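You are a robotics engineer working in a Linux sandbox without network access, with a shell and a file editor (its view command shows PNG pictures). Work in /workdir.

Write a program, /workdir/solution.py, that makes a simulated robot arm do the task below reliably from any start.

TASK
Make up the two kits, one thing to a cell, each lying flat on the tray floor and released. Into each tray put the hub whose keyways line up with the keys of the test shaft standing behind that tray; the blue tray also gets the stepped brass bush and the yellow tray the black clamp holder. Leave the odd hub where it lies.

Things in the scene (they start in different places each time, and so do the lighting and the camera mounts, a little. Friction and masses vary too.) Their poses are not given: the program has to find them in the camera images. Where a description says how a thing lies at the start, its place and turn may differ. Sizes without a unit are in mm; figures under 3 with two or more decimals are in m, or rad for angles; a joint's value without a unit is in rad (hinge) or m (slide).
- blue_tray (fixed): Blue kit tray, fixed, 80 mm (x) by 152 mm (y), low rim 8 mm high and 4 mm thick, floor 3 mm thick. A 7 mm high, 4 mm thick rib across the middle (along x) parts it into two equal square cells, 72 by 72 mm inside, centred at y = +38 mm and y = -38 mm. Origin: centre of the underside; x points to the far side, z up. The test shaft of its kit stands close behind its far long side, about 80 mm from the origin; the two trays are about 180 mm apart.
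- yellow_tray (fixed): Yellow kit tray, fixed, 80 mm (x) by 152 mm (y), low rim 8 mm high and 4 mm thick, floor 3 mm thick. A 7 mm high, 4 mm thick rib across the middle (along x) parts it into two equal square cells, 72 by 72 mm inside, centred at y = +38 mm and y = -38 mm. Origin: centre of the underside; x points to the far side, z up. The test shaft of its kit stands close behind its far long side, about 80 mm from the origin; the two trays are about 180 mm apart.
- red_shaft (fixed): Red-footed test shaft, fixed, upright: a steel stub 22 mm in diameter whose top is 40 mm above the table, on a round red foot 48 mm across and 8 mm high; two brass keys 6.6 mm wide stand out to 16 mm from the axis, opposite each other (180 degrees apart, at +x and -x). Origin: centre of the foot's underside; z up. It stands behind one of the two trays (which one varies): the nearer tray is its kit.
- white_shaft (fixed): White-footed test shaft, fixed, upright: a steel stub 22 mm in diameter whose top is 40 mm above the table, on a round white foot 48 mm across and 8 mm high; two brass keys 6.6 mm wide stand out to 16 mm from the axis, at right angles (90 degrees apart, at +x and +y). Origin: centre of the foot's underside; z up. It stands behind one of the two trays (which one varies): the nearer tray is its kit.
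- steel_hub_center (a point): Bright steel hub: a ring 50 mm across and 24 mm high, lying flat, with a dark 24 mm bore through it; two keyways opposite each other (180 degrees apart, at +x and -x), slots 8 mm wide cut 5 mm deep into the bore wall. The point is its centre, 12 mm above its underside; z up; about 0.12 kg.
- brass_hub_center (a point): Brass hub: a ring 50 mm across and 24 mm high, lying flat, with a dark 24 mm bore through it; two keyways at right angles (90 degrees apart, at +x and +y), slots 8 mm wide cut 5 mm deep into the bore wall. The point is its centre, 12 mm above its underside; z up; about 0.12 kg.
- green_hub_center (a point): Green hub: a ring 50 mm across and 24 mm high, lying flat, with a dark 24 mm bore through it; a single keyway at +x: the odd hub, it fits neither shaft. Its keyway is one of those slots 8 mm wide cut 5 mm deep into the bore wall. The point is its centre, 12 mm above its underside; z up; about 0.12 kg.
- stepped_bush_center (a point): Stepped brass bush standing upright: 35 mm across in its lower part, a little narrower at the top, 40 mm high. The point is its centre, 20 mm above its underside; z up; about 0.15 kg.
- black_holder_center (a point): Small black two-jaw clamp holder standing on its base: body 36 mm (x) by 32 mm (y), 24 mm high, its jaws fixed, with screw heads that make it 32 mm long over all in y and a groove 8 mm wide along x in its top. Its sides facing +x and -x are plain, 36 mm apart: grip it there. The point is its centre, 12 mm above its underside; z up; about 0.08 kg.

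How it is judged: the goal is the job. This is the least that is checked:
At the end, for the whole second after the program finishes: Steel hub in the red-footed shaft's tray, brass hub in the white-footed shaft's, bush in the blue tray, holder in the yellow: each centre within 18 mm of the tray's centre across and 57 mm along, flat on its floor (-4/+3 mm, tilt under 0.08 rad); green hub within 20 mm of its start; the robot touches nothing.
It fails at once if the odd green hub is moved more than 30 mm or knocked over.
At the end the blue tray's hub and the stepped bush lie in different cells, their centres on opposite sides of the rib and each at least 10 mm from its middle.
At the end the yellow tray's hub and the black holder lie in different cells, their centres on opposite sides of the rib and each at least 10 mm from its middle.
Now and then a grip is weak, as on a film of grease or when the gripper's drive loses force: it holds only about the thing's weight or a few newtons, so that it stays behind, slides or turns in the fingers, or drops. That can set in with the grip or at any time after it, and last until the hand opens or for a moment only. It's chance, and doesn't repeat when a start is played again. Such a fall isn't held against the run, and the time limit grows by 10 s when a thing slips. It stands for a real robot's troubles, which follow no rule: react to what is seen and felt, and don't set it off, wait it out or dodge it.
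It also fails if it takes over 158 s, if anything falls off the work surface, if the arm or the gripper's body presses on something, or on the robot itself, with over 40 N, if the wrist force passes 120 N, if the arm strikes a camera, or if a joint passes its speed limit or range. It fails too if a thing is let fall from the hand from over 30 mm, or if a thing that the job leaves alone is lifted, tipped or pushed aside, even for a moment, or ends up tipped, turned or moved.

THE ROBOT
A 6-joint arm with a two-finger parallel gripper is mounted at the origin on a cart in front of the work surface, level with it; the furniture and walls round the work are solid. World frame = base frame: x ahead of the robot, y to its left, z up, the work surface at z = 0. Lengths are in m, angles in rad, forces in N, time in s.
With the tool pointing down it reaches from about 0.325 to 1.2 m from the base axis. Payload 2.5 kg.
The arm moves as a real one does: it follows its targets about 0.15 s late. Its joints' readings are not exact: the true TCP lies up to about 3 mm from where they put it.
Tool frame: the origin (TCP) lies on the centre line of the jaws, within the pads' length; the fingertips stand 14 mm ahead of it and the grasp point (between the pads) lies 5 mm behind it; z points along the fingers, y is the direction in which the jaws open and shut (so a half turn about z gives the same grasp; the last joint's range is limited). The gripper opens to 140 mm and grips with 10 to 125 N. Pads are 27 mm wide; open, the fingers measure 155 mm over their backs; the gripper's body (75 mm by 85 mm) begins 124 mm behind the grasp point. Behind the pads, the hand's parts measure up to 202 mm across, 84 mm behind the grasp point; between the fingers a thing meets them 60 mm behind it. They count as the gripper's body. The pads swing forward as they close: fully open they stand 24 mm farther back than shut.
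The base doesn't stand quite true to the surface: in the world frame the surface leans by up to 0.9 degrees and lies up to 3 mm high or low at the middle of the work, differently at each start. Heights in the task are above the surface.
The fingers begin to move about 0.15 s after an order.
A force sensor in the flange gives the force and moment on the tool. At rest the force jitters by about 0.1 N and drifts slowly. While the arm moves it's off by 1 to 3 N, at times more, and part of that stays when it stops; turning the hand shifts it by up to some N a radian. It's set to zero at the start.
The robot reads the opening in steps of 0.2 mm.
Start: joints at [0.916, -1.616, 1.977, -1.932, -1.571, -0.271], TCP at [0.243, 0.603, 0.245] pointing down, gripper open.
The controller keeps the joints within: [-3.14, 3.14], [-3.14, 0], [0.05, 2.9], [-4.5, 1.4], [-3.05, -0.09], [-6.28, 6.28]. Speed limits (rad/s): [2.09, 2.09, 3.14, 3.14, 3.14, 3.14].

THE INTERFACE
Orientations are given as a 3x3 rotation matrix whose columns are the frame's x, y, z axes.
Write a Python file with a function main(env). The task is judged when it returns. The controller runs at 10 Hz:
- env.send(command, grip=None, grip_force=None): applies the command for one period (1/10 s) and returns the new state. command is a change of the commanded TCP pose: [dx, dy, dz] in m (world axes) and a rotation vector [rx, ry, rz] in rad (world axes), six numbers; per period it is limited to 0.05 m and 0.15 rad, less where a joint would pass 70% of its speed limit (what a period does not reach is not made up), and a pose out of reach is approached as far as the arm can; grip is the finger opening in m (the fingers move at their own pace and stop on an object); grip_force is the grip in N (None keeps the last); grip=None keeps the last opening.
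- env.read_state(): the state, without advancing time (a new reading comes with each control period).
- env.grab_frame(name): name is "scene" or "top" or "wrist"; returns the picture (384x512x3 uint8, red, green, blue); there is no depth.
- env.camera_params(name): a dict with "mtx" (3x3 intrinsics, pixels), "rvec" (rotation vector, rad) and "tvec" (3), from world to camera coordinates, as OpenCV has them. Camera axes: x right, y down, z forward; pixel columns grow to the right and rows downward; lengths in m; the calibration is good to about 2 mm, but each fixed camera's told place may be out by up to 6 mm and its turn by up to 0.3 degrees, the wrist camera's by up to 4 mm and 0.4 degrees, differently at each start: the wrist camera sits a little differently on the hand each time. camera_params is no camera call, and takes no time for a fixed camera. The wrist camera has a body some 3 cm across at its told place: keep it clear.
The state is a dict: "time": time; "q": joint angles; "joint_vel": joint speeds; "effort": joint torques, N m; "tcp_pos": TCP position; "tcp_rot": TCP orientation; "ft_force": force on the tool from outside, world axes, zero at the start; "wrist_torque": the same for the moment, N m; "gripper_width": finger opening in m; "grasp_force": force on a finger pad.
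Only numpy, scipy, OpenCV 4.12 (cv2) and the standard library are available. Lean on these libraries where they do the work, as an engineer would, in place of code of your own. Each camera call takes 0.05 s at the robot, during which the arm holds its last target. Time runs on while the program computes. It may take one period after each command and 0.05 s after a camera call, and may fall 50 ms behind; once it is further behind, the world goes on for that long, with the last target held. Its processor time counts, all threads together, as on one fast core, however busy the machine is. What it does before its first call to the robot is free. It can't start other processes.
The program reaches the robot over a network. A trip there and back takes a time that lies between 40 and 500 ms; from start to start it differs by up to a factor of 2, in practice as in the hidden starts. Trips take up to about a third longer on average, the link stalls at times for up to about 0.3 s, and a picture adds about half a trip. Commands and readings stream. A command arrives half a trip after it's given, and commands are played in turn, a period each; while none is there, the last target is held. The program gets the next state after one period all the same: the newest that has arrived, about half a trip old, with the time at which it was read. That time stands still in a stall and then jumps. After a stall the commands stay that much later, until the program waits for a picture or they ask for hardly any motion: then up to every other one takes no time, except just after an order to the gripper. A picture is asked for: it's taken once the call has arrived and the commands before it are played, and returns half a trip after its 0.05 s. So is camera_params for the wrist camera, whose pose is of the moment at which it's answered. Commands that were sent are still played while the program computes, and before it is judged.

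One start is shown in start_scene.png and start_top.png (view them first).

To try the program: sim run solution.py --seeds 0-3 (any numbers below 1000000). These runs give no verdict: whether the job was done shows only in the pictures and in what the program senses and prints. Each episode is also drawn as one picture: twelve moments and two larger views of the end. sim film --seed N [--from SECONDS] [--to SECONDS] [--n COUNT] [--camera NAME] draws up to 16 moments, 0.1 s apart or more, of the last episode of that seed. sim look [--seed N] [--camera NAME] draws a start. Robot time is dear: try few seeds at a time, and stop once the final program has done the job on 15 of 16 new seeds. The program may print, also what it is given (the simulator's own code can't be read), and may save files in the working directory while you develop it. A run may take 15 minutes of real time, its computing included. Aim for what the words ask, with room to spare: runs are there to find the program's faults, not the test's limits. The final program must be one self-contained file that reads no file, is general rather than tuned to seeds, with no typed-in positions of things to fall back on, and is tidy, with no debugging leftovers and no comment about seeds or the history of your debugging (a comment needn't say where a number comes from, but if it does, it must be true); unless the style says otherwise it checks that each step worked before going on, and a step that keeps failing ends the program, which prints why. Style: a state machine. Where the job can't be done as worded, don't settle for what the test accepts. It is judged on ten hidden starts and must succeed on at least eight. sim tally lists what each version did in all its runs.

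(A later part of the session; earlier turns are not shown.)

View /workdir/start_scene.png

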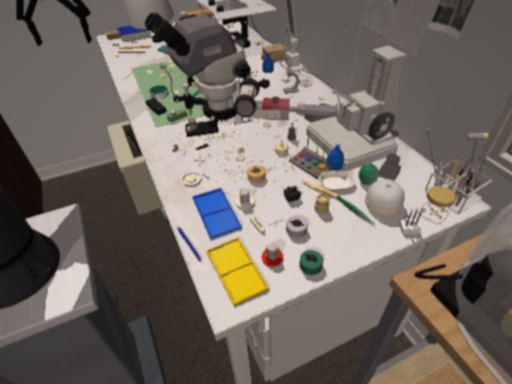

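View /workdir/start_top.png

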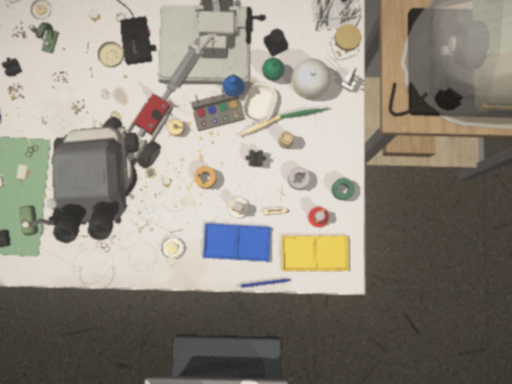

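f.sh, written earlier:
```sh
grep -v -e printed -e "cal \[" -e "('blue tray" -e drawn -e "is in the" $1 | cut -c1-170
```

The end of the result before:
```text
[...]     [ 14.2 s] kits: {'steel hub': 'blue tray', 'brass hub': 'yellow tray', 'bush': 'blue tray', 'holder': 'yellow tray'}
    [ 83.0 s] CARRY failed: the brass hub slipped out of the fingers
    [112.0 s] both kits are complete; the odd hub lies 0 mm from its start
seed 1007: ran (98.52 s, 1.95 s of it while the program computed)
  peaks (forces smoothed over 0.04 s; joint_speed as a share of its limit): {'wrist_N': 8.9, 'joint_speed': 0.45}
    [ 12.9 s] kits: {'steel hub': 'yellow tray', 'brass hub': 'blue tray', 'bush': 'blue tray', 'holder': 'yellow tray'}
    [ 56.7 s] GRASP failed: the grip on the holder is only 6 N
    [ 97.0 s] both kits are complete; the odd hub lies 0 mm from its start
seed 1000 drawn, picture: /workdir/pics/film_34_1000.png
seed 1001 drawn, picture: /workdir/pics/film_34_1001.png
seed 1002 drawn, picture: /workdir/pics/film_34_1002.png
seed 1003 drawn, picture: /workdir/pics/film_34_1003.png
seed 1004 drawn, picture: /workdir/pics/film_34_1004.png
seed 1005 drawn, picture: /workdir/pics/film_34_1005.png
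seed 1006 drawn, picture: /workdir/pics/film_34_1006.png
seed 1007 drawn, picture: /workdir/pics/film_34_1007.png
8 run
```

```bash
cd /workdir; sim run solution.py --seeds 1008-1015 > a2.txt; grep -v -e printed -e "is in the" -e drawn a2.txt | cut -c1-170
cat > ends.py <<'E'
import cv2,glob,numpy as np
for k,rng in enumerate((range(1000,1008),range(1008,1016))):
    o=[]
    for s in rng:
        im=cv2.imread(sorted(glob.glob(f'pics/film_*_{s}.png'))[-1]);a=np.hstack([cv2.resize(im[30:225,60:260],(400,390),interpolation=cv2.INTER_CUBIC),im[675:1065,:600]]);cv2.putText(a,str(s),(5,380),0,1,(255,0,255),2);o.append(a)
    cv2.imwrite(f'e{k}.png',np.vstack([np.hstack(o[i:i+2]) for i in range(0,8,2)]))
E
python3 ends.py
```

View /workdir/e0.png

View /workdir/e1.png

```text
seed 1008: ran (97.55 s, 1.89 s of it while the program computed)
  peaks (forces smoothed over 0.04 s; joint_speed as a share of its limit): {'wrist_N': 6.96, 'joint_speed': 0.45}
    [ 14.0 s] kits: {'steel hub': 'blue tray', 'brass hub': 'yellow tray', 'bush': 'blue tray', 'holder': 'yellow tray'}
    [ 96.0 s] both kits are complete; the odd hub lies 0 mm from its start
seed 1009: ran (101.59 s, 1.89 s of it while the program computed)
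  peaks (forces smoothed over 0.04 s; joint_speed as a share of its limit): {'wrist_N': 12.09, 'joint_speed': 0.45}
    [ 12.7 s] kits: {'steel hub': 'yellow tray', 'brass hub': 'blue tray', 'bush': 'blue tray', 'holder': 'yellow tray'}
    [100.1 s] both kits are complete; the odd hub lies 0 mm from its start
seed 1010: ran (93.22 s, 1.86 s of it while the program computed)
  peaks (forces smoothed over 0.04 s; joint_speed as a share of its limit): {'wrist_N': 6.98, 'joint_speed': 0.45}
    [ 13.0 s] kits: {'steel hub': 'blue tray', 'brass hub': 'yellow tray', 'bush': 'blue tray', 'holder': 'yellow tray'}
    [ 91.7 s] both kits are complete; the odd hub lies 0 mm from its start
seed 1011: ran (90.6 s, 1.77 s of it while the program computed)
  peaks (forces smoothed over 0.04 s; joint_speed as a share of its limit): {'wrist_N': 6.77, 'joint_speed': 0.45}
    [ 13.3 s] kits: {'steel hub': 'yellow tray', 'brass hub': 'blue tray', 'bush': 'blue tray', 'holder': 'yellow tray'}
    [ 89.1 s] both kits are complete; the odd hub lies 0 mm from its start
seed 1012: ran (106.15 s, 3.0 s of it while the program computed)
  peaks (forces smoothed over 0.04 s; joint_speed as a share of its limit): {'wrist_N': 7.59, 'joint_speed': 0.45}
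    [ 13.9 s] kits: {'steel hub': 'yellow tray', 'brass hub': 'blue tray', 'bush': 'blue tray', 'holder': 'yellow tray'}
    [104.6 s] both kits are complete; the odd hub lies 0 mm from its start
seed 1013: ran (90.55 s, 1.93 s of it while the program computed)
  peaks (forces smoothed over 0.04 s; joint_speed as a share of its limit): {'wrist_N': 17.17, 'joint_speed': 0.45}
    [ 12.6 s] kits: {'steel hub': 'blue tray', 'brass hub': 'yellow tray', 'bush': 'blue tray', 'holder': 'yellow tray'}
    [ 89.1 s] both kits are complete; the odd hub lies 0 mm from its start
seed 1014: ran (91.19 s, 1.89 s of it while the program computed)
  peaks (forces smoothed over 0.04 s; joint_speed as a share of its limit): {'wrist_N': 13.06, 'joint_speed': 0.45}
    [ 12.6 s] kits: {'steel hub': 'yellow tray', 'brass hub': 'blue tray', 'bush': 'blue tray', 'holder': 'yellow tray'}
    [ 89.7 s] both kits are complete; the odd hub lies 0 mm from its start
seed 1015: ran (98.66 s, 1.7 s of it while the program computed)
  peaks (forces smoothed over 0.04 s; joint_speed as a share of its limit): {'wrist_N': 8.2, 'joint_speed': 0.45}
    [ 14.1 s] kits: {'steel hub': 'yellow tray', 'brass hub': 'blue tray', 'bush': 'blue tray', 'holder': 'yellow tray'}
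    [ 56.8 s] GRASP failed: the grip on the brass hub is only 3 N
    [ 97.1 s] both kits are complete; the odd hub lies 0 mm from its start
8 run
```

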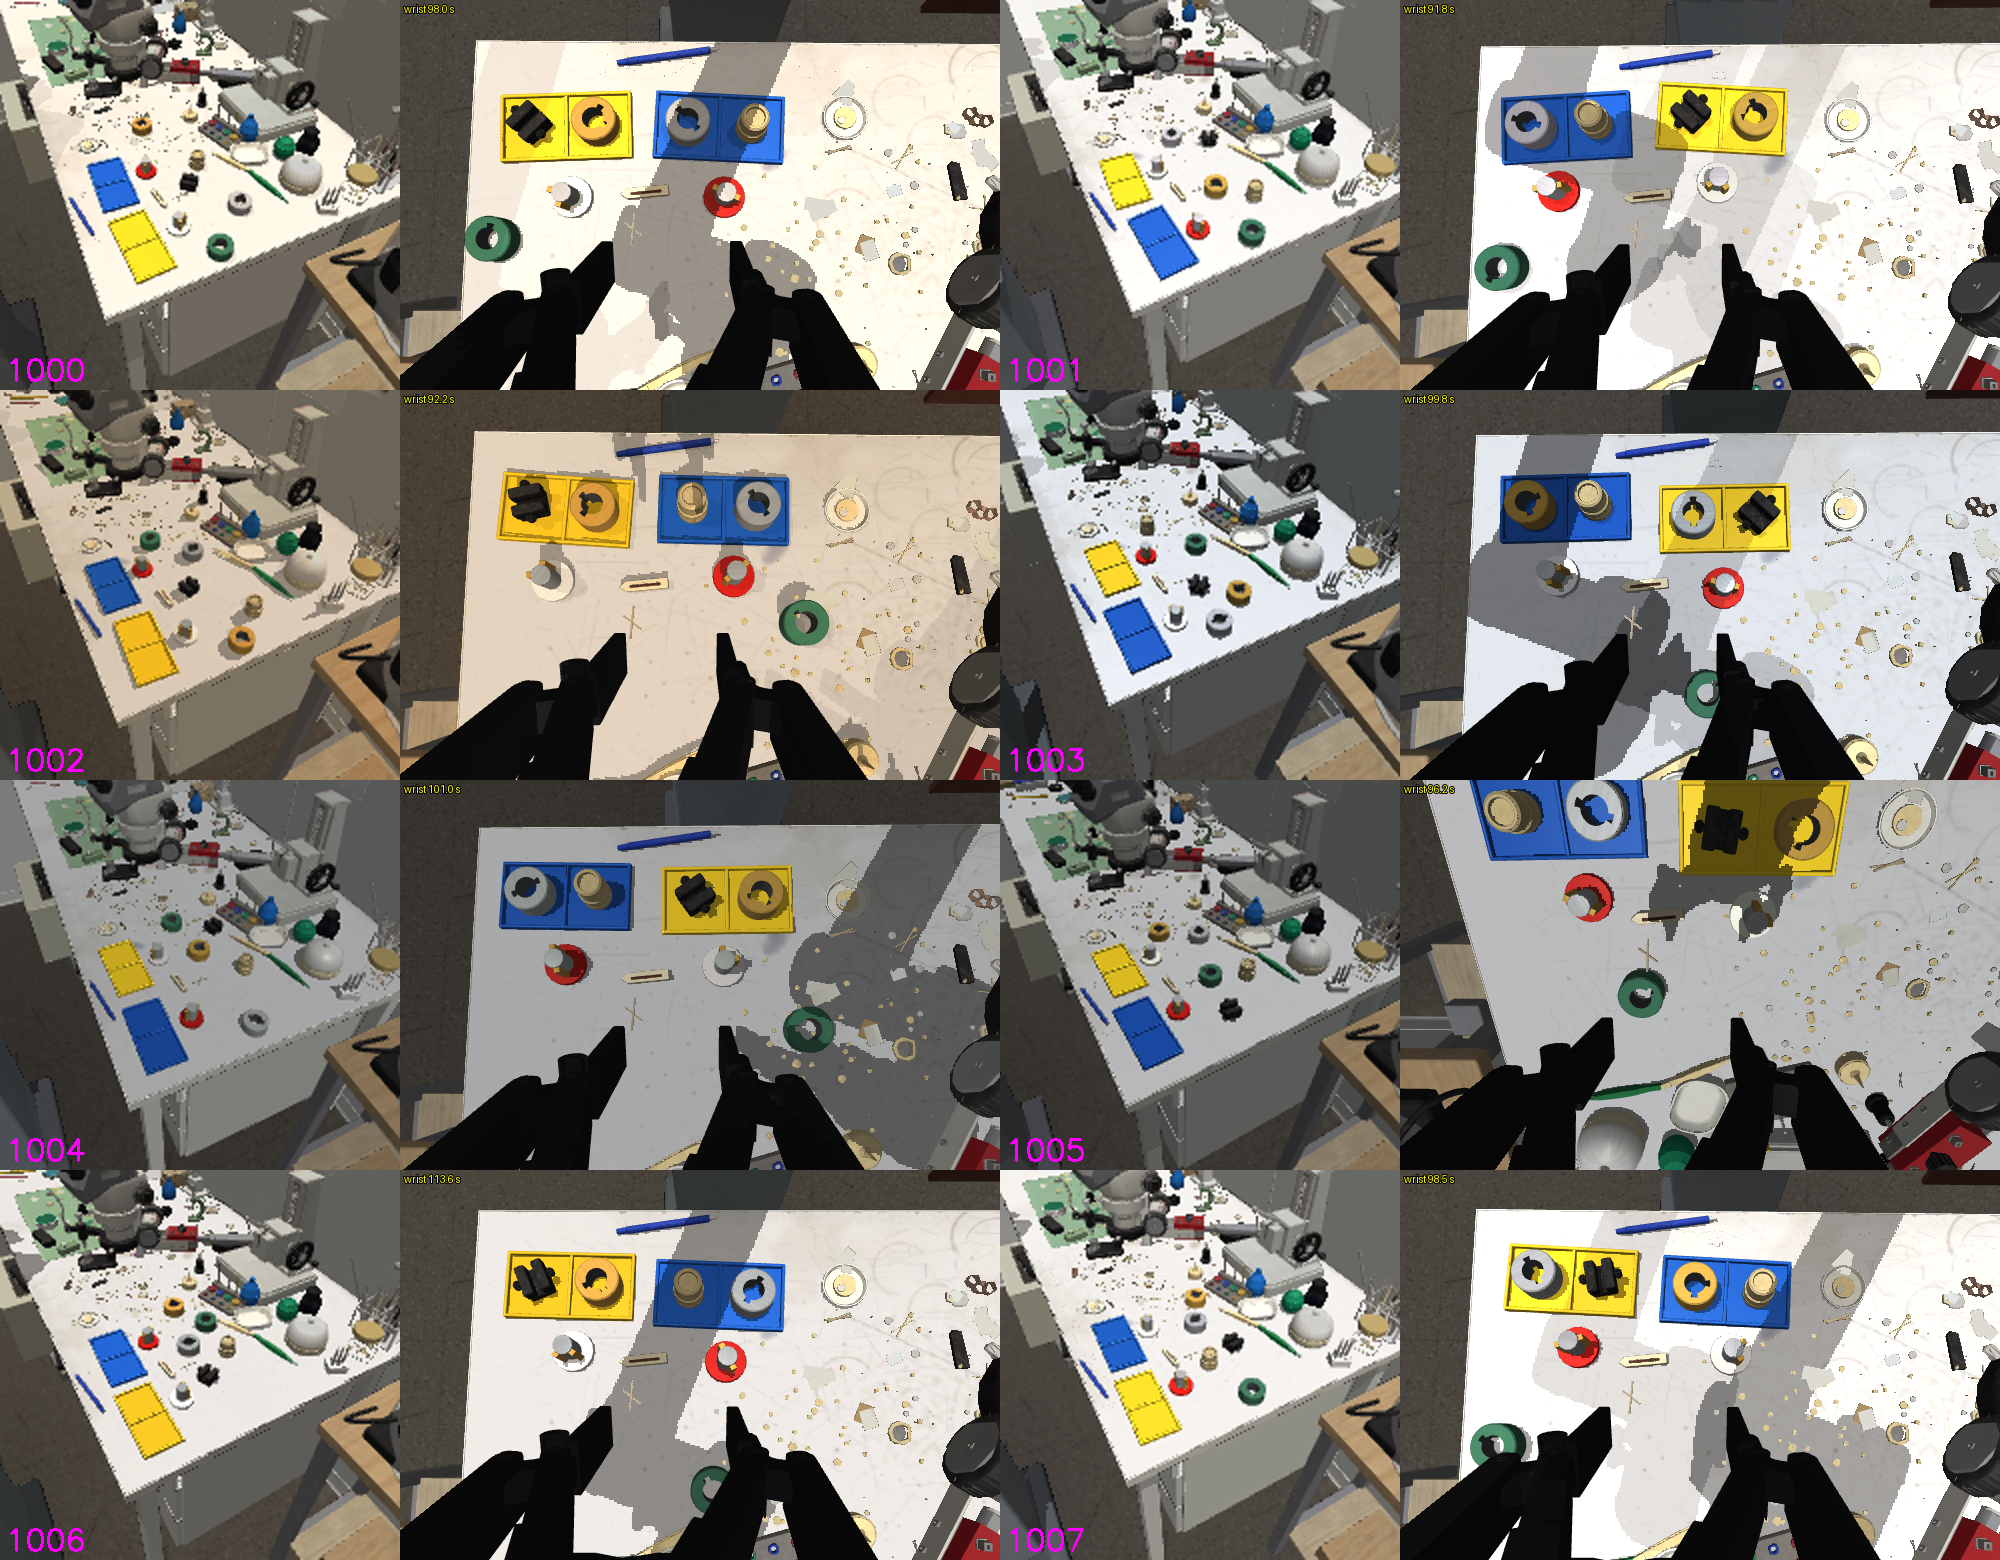

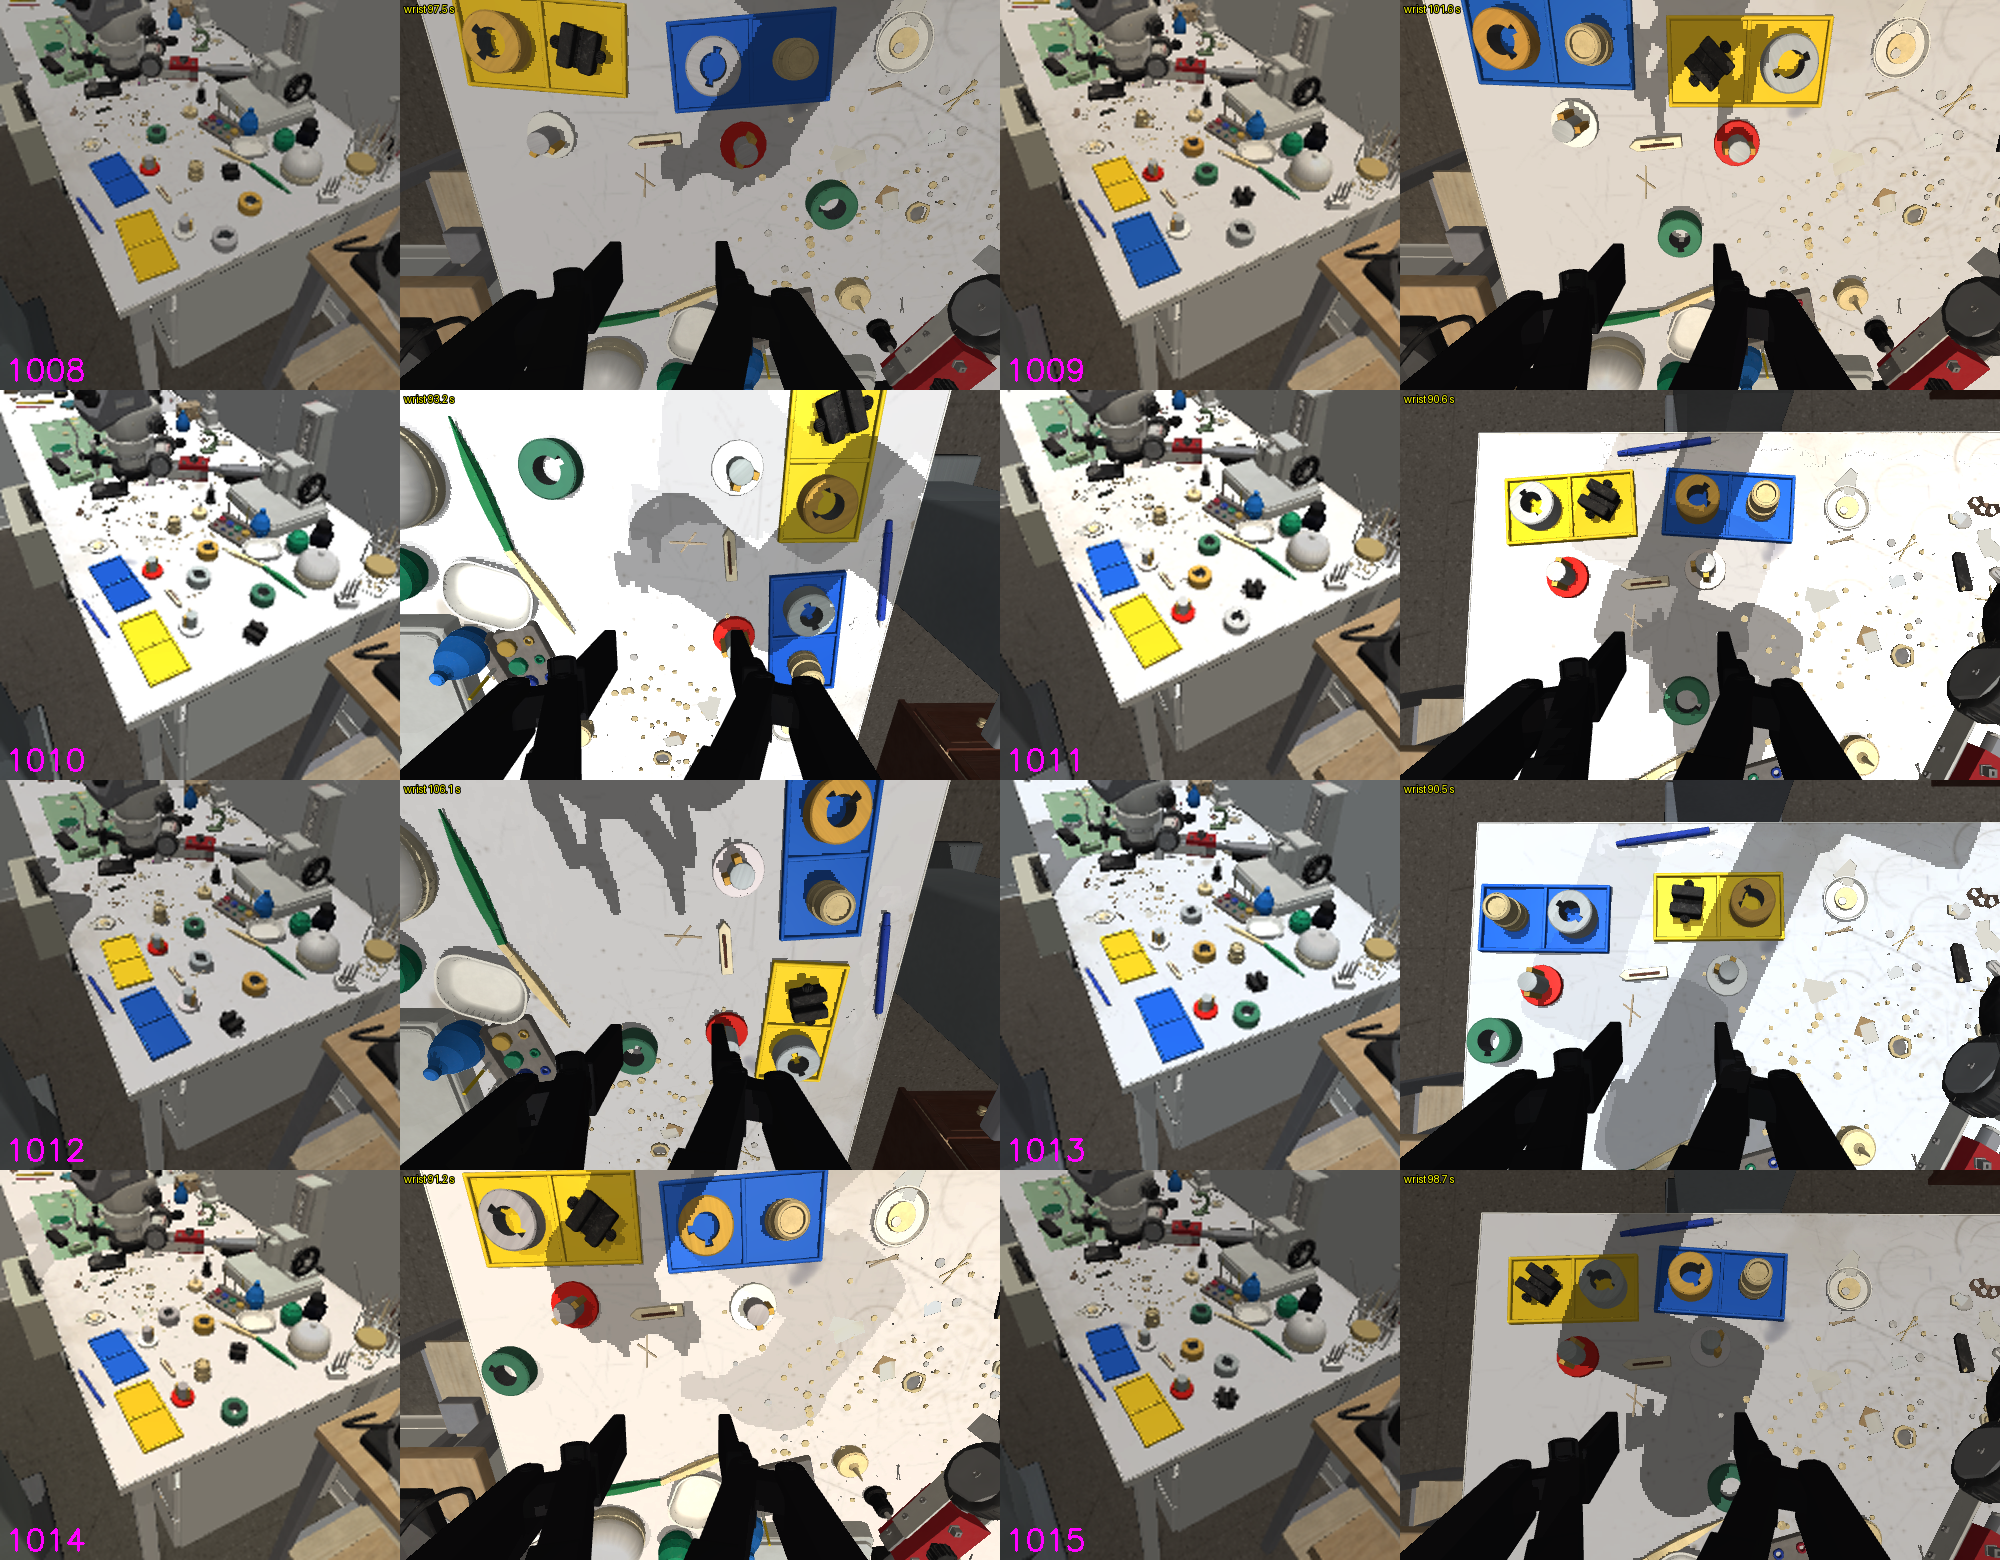

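```bash
cd /workdir; sim film --seed 1006 --from 81 --to 84 --n 8 --camera wrist; sim tally; md5sum solution.py; grep -n -i -e seed -e todo -e debug -e "open(" solution.py; mkdir -p scratch; mv probe*.py t[0-9].py exp*.py hook.py dev.py off*.py lg.py vw.py u.py reg.py rec.py mc.py ends.py f.sh *.txt m.png m2.png e0.png e1.png d scratch/; rm -rf __pycache__; ls
```

```text
picture: /workdir/pics/part_2_1006.png
version 1, probe0.py: 1 runs, on seeds 0; peak wrist force 0 N, highest fall 0 mm, largest shift of a thing to be left alone 0 mm
version 2, probe1.py: 1 runs, on seeds 0; peak wrist force 122 N, highest fall 0 mm, largest shift of a thing to be left alone 0 mm
version 3, probe1.py: 1 runs, on seeds 26; peak wrist force 3 N, highest fall 0 mm, largest shift of a thing to be left alone 0 mm
version 4, dev.py: 1 runs, on seeds 0; peak wrist force 15 N, highest fall 0 mm, largest shift of a thing to be left alone 0 mm
version 5, dev.py: 1 runs, on seeds 1; peak wrist force 121 N, highest fall 13 mm, largest shift of a thing to be left alone 0 mm
version 6, dev.py: 8 runs, on seeds 11-18; peak wrist force 3 N, highest fall 0 mm, largest shift of a thing to be left alone 0 mm
version 7, dev.py: 1 runs, on seeds 26; peak wrist force 32 N, highest fall 10 mm, largest shift of a thing to be left alone 0 mm
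version 8, dev.py: 4 runs, on seeds 1-4; peak wrist force 58 N, highest fall 0 mm, largest shift of a thing to be left alone 0 mm
version 9, dev.py: 6 runs, on seeds 20-25; peak wrist force 8 N, highest fall 5 mm, largest shift of a thing to be left alone 0 mm
version 10, dev.py: 2 runs, on seeds 5,21; peak wrist force 9 N, highest fall 13 mm, largest shift of a thing to be left alone 0 mm
version 11, solution.py as it stands: 16 runs, on seeds 1000-1015; peak wrist force 17 N, highest fall 9 mm, largest shift of a thing to be left alone 0 mm
94a37cf5515d449459367af9fb888ca5  solution.py
pics
scratch
solution.py
start_scene.png
start_top.png
```

View /workdir/pics/part_2_1006.png

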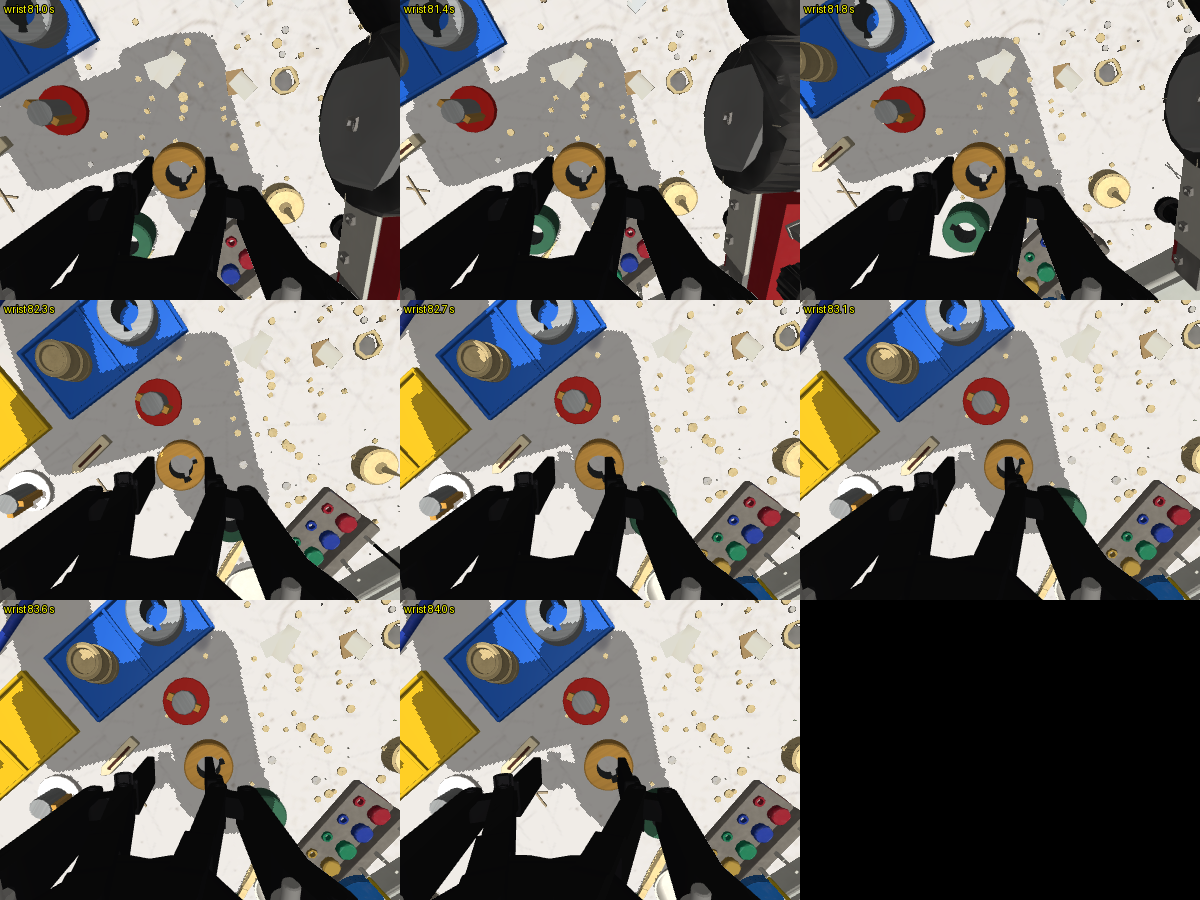

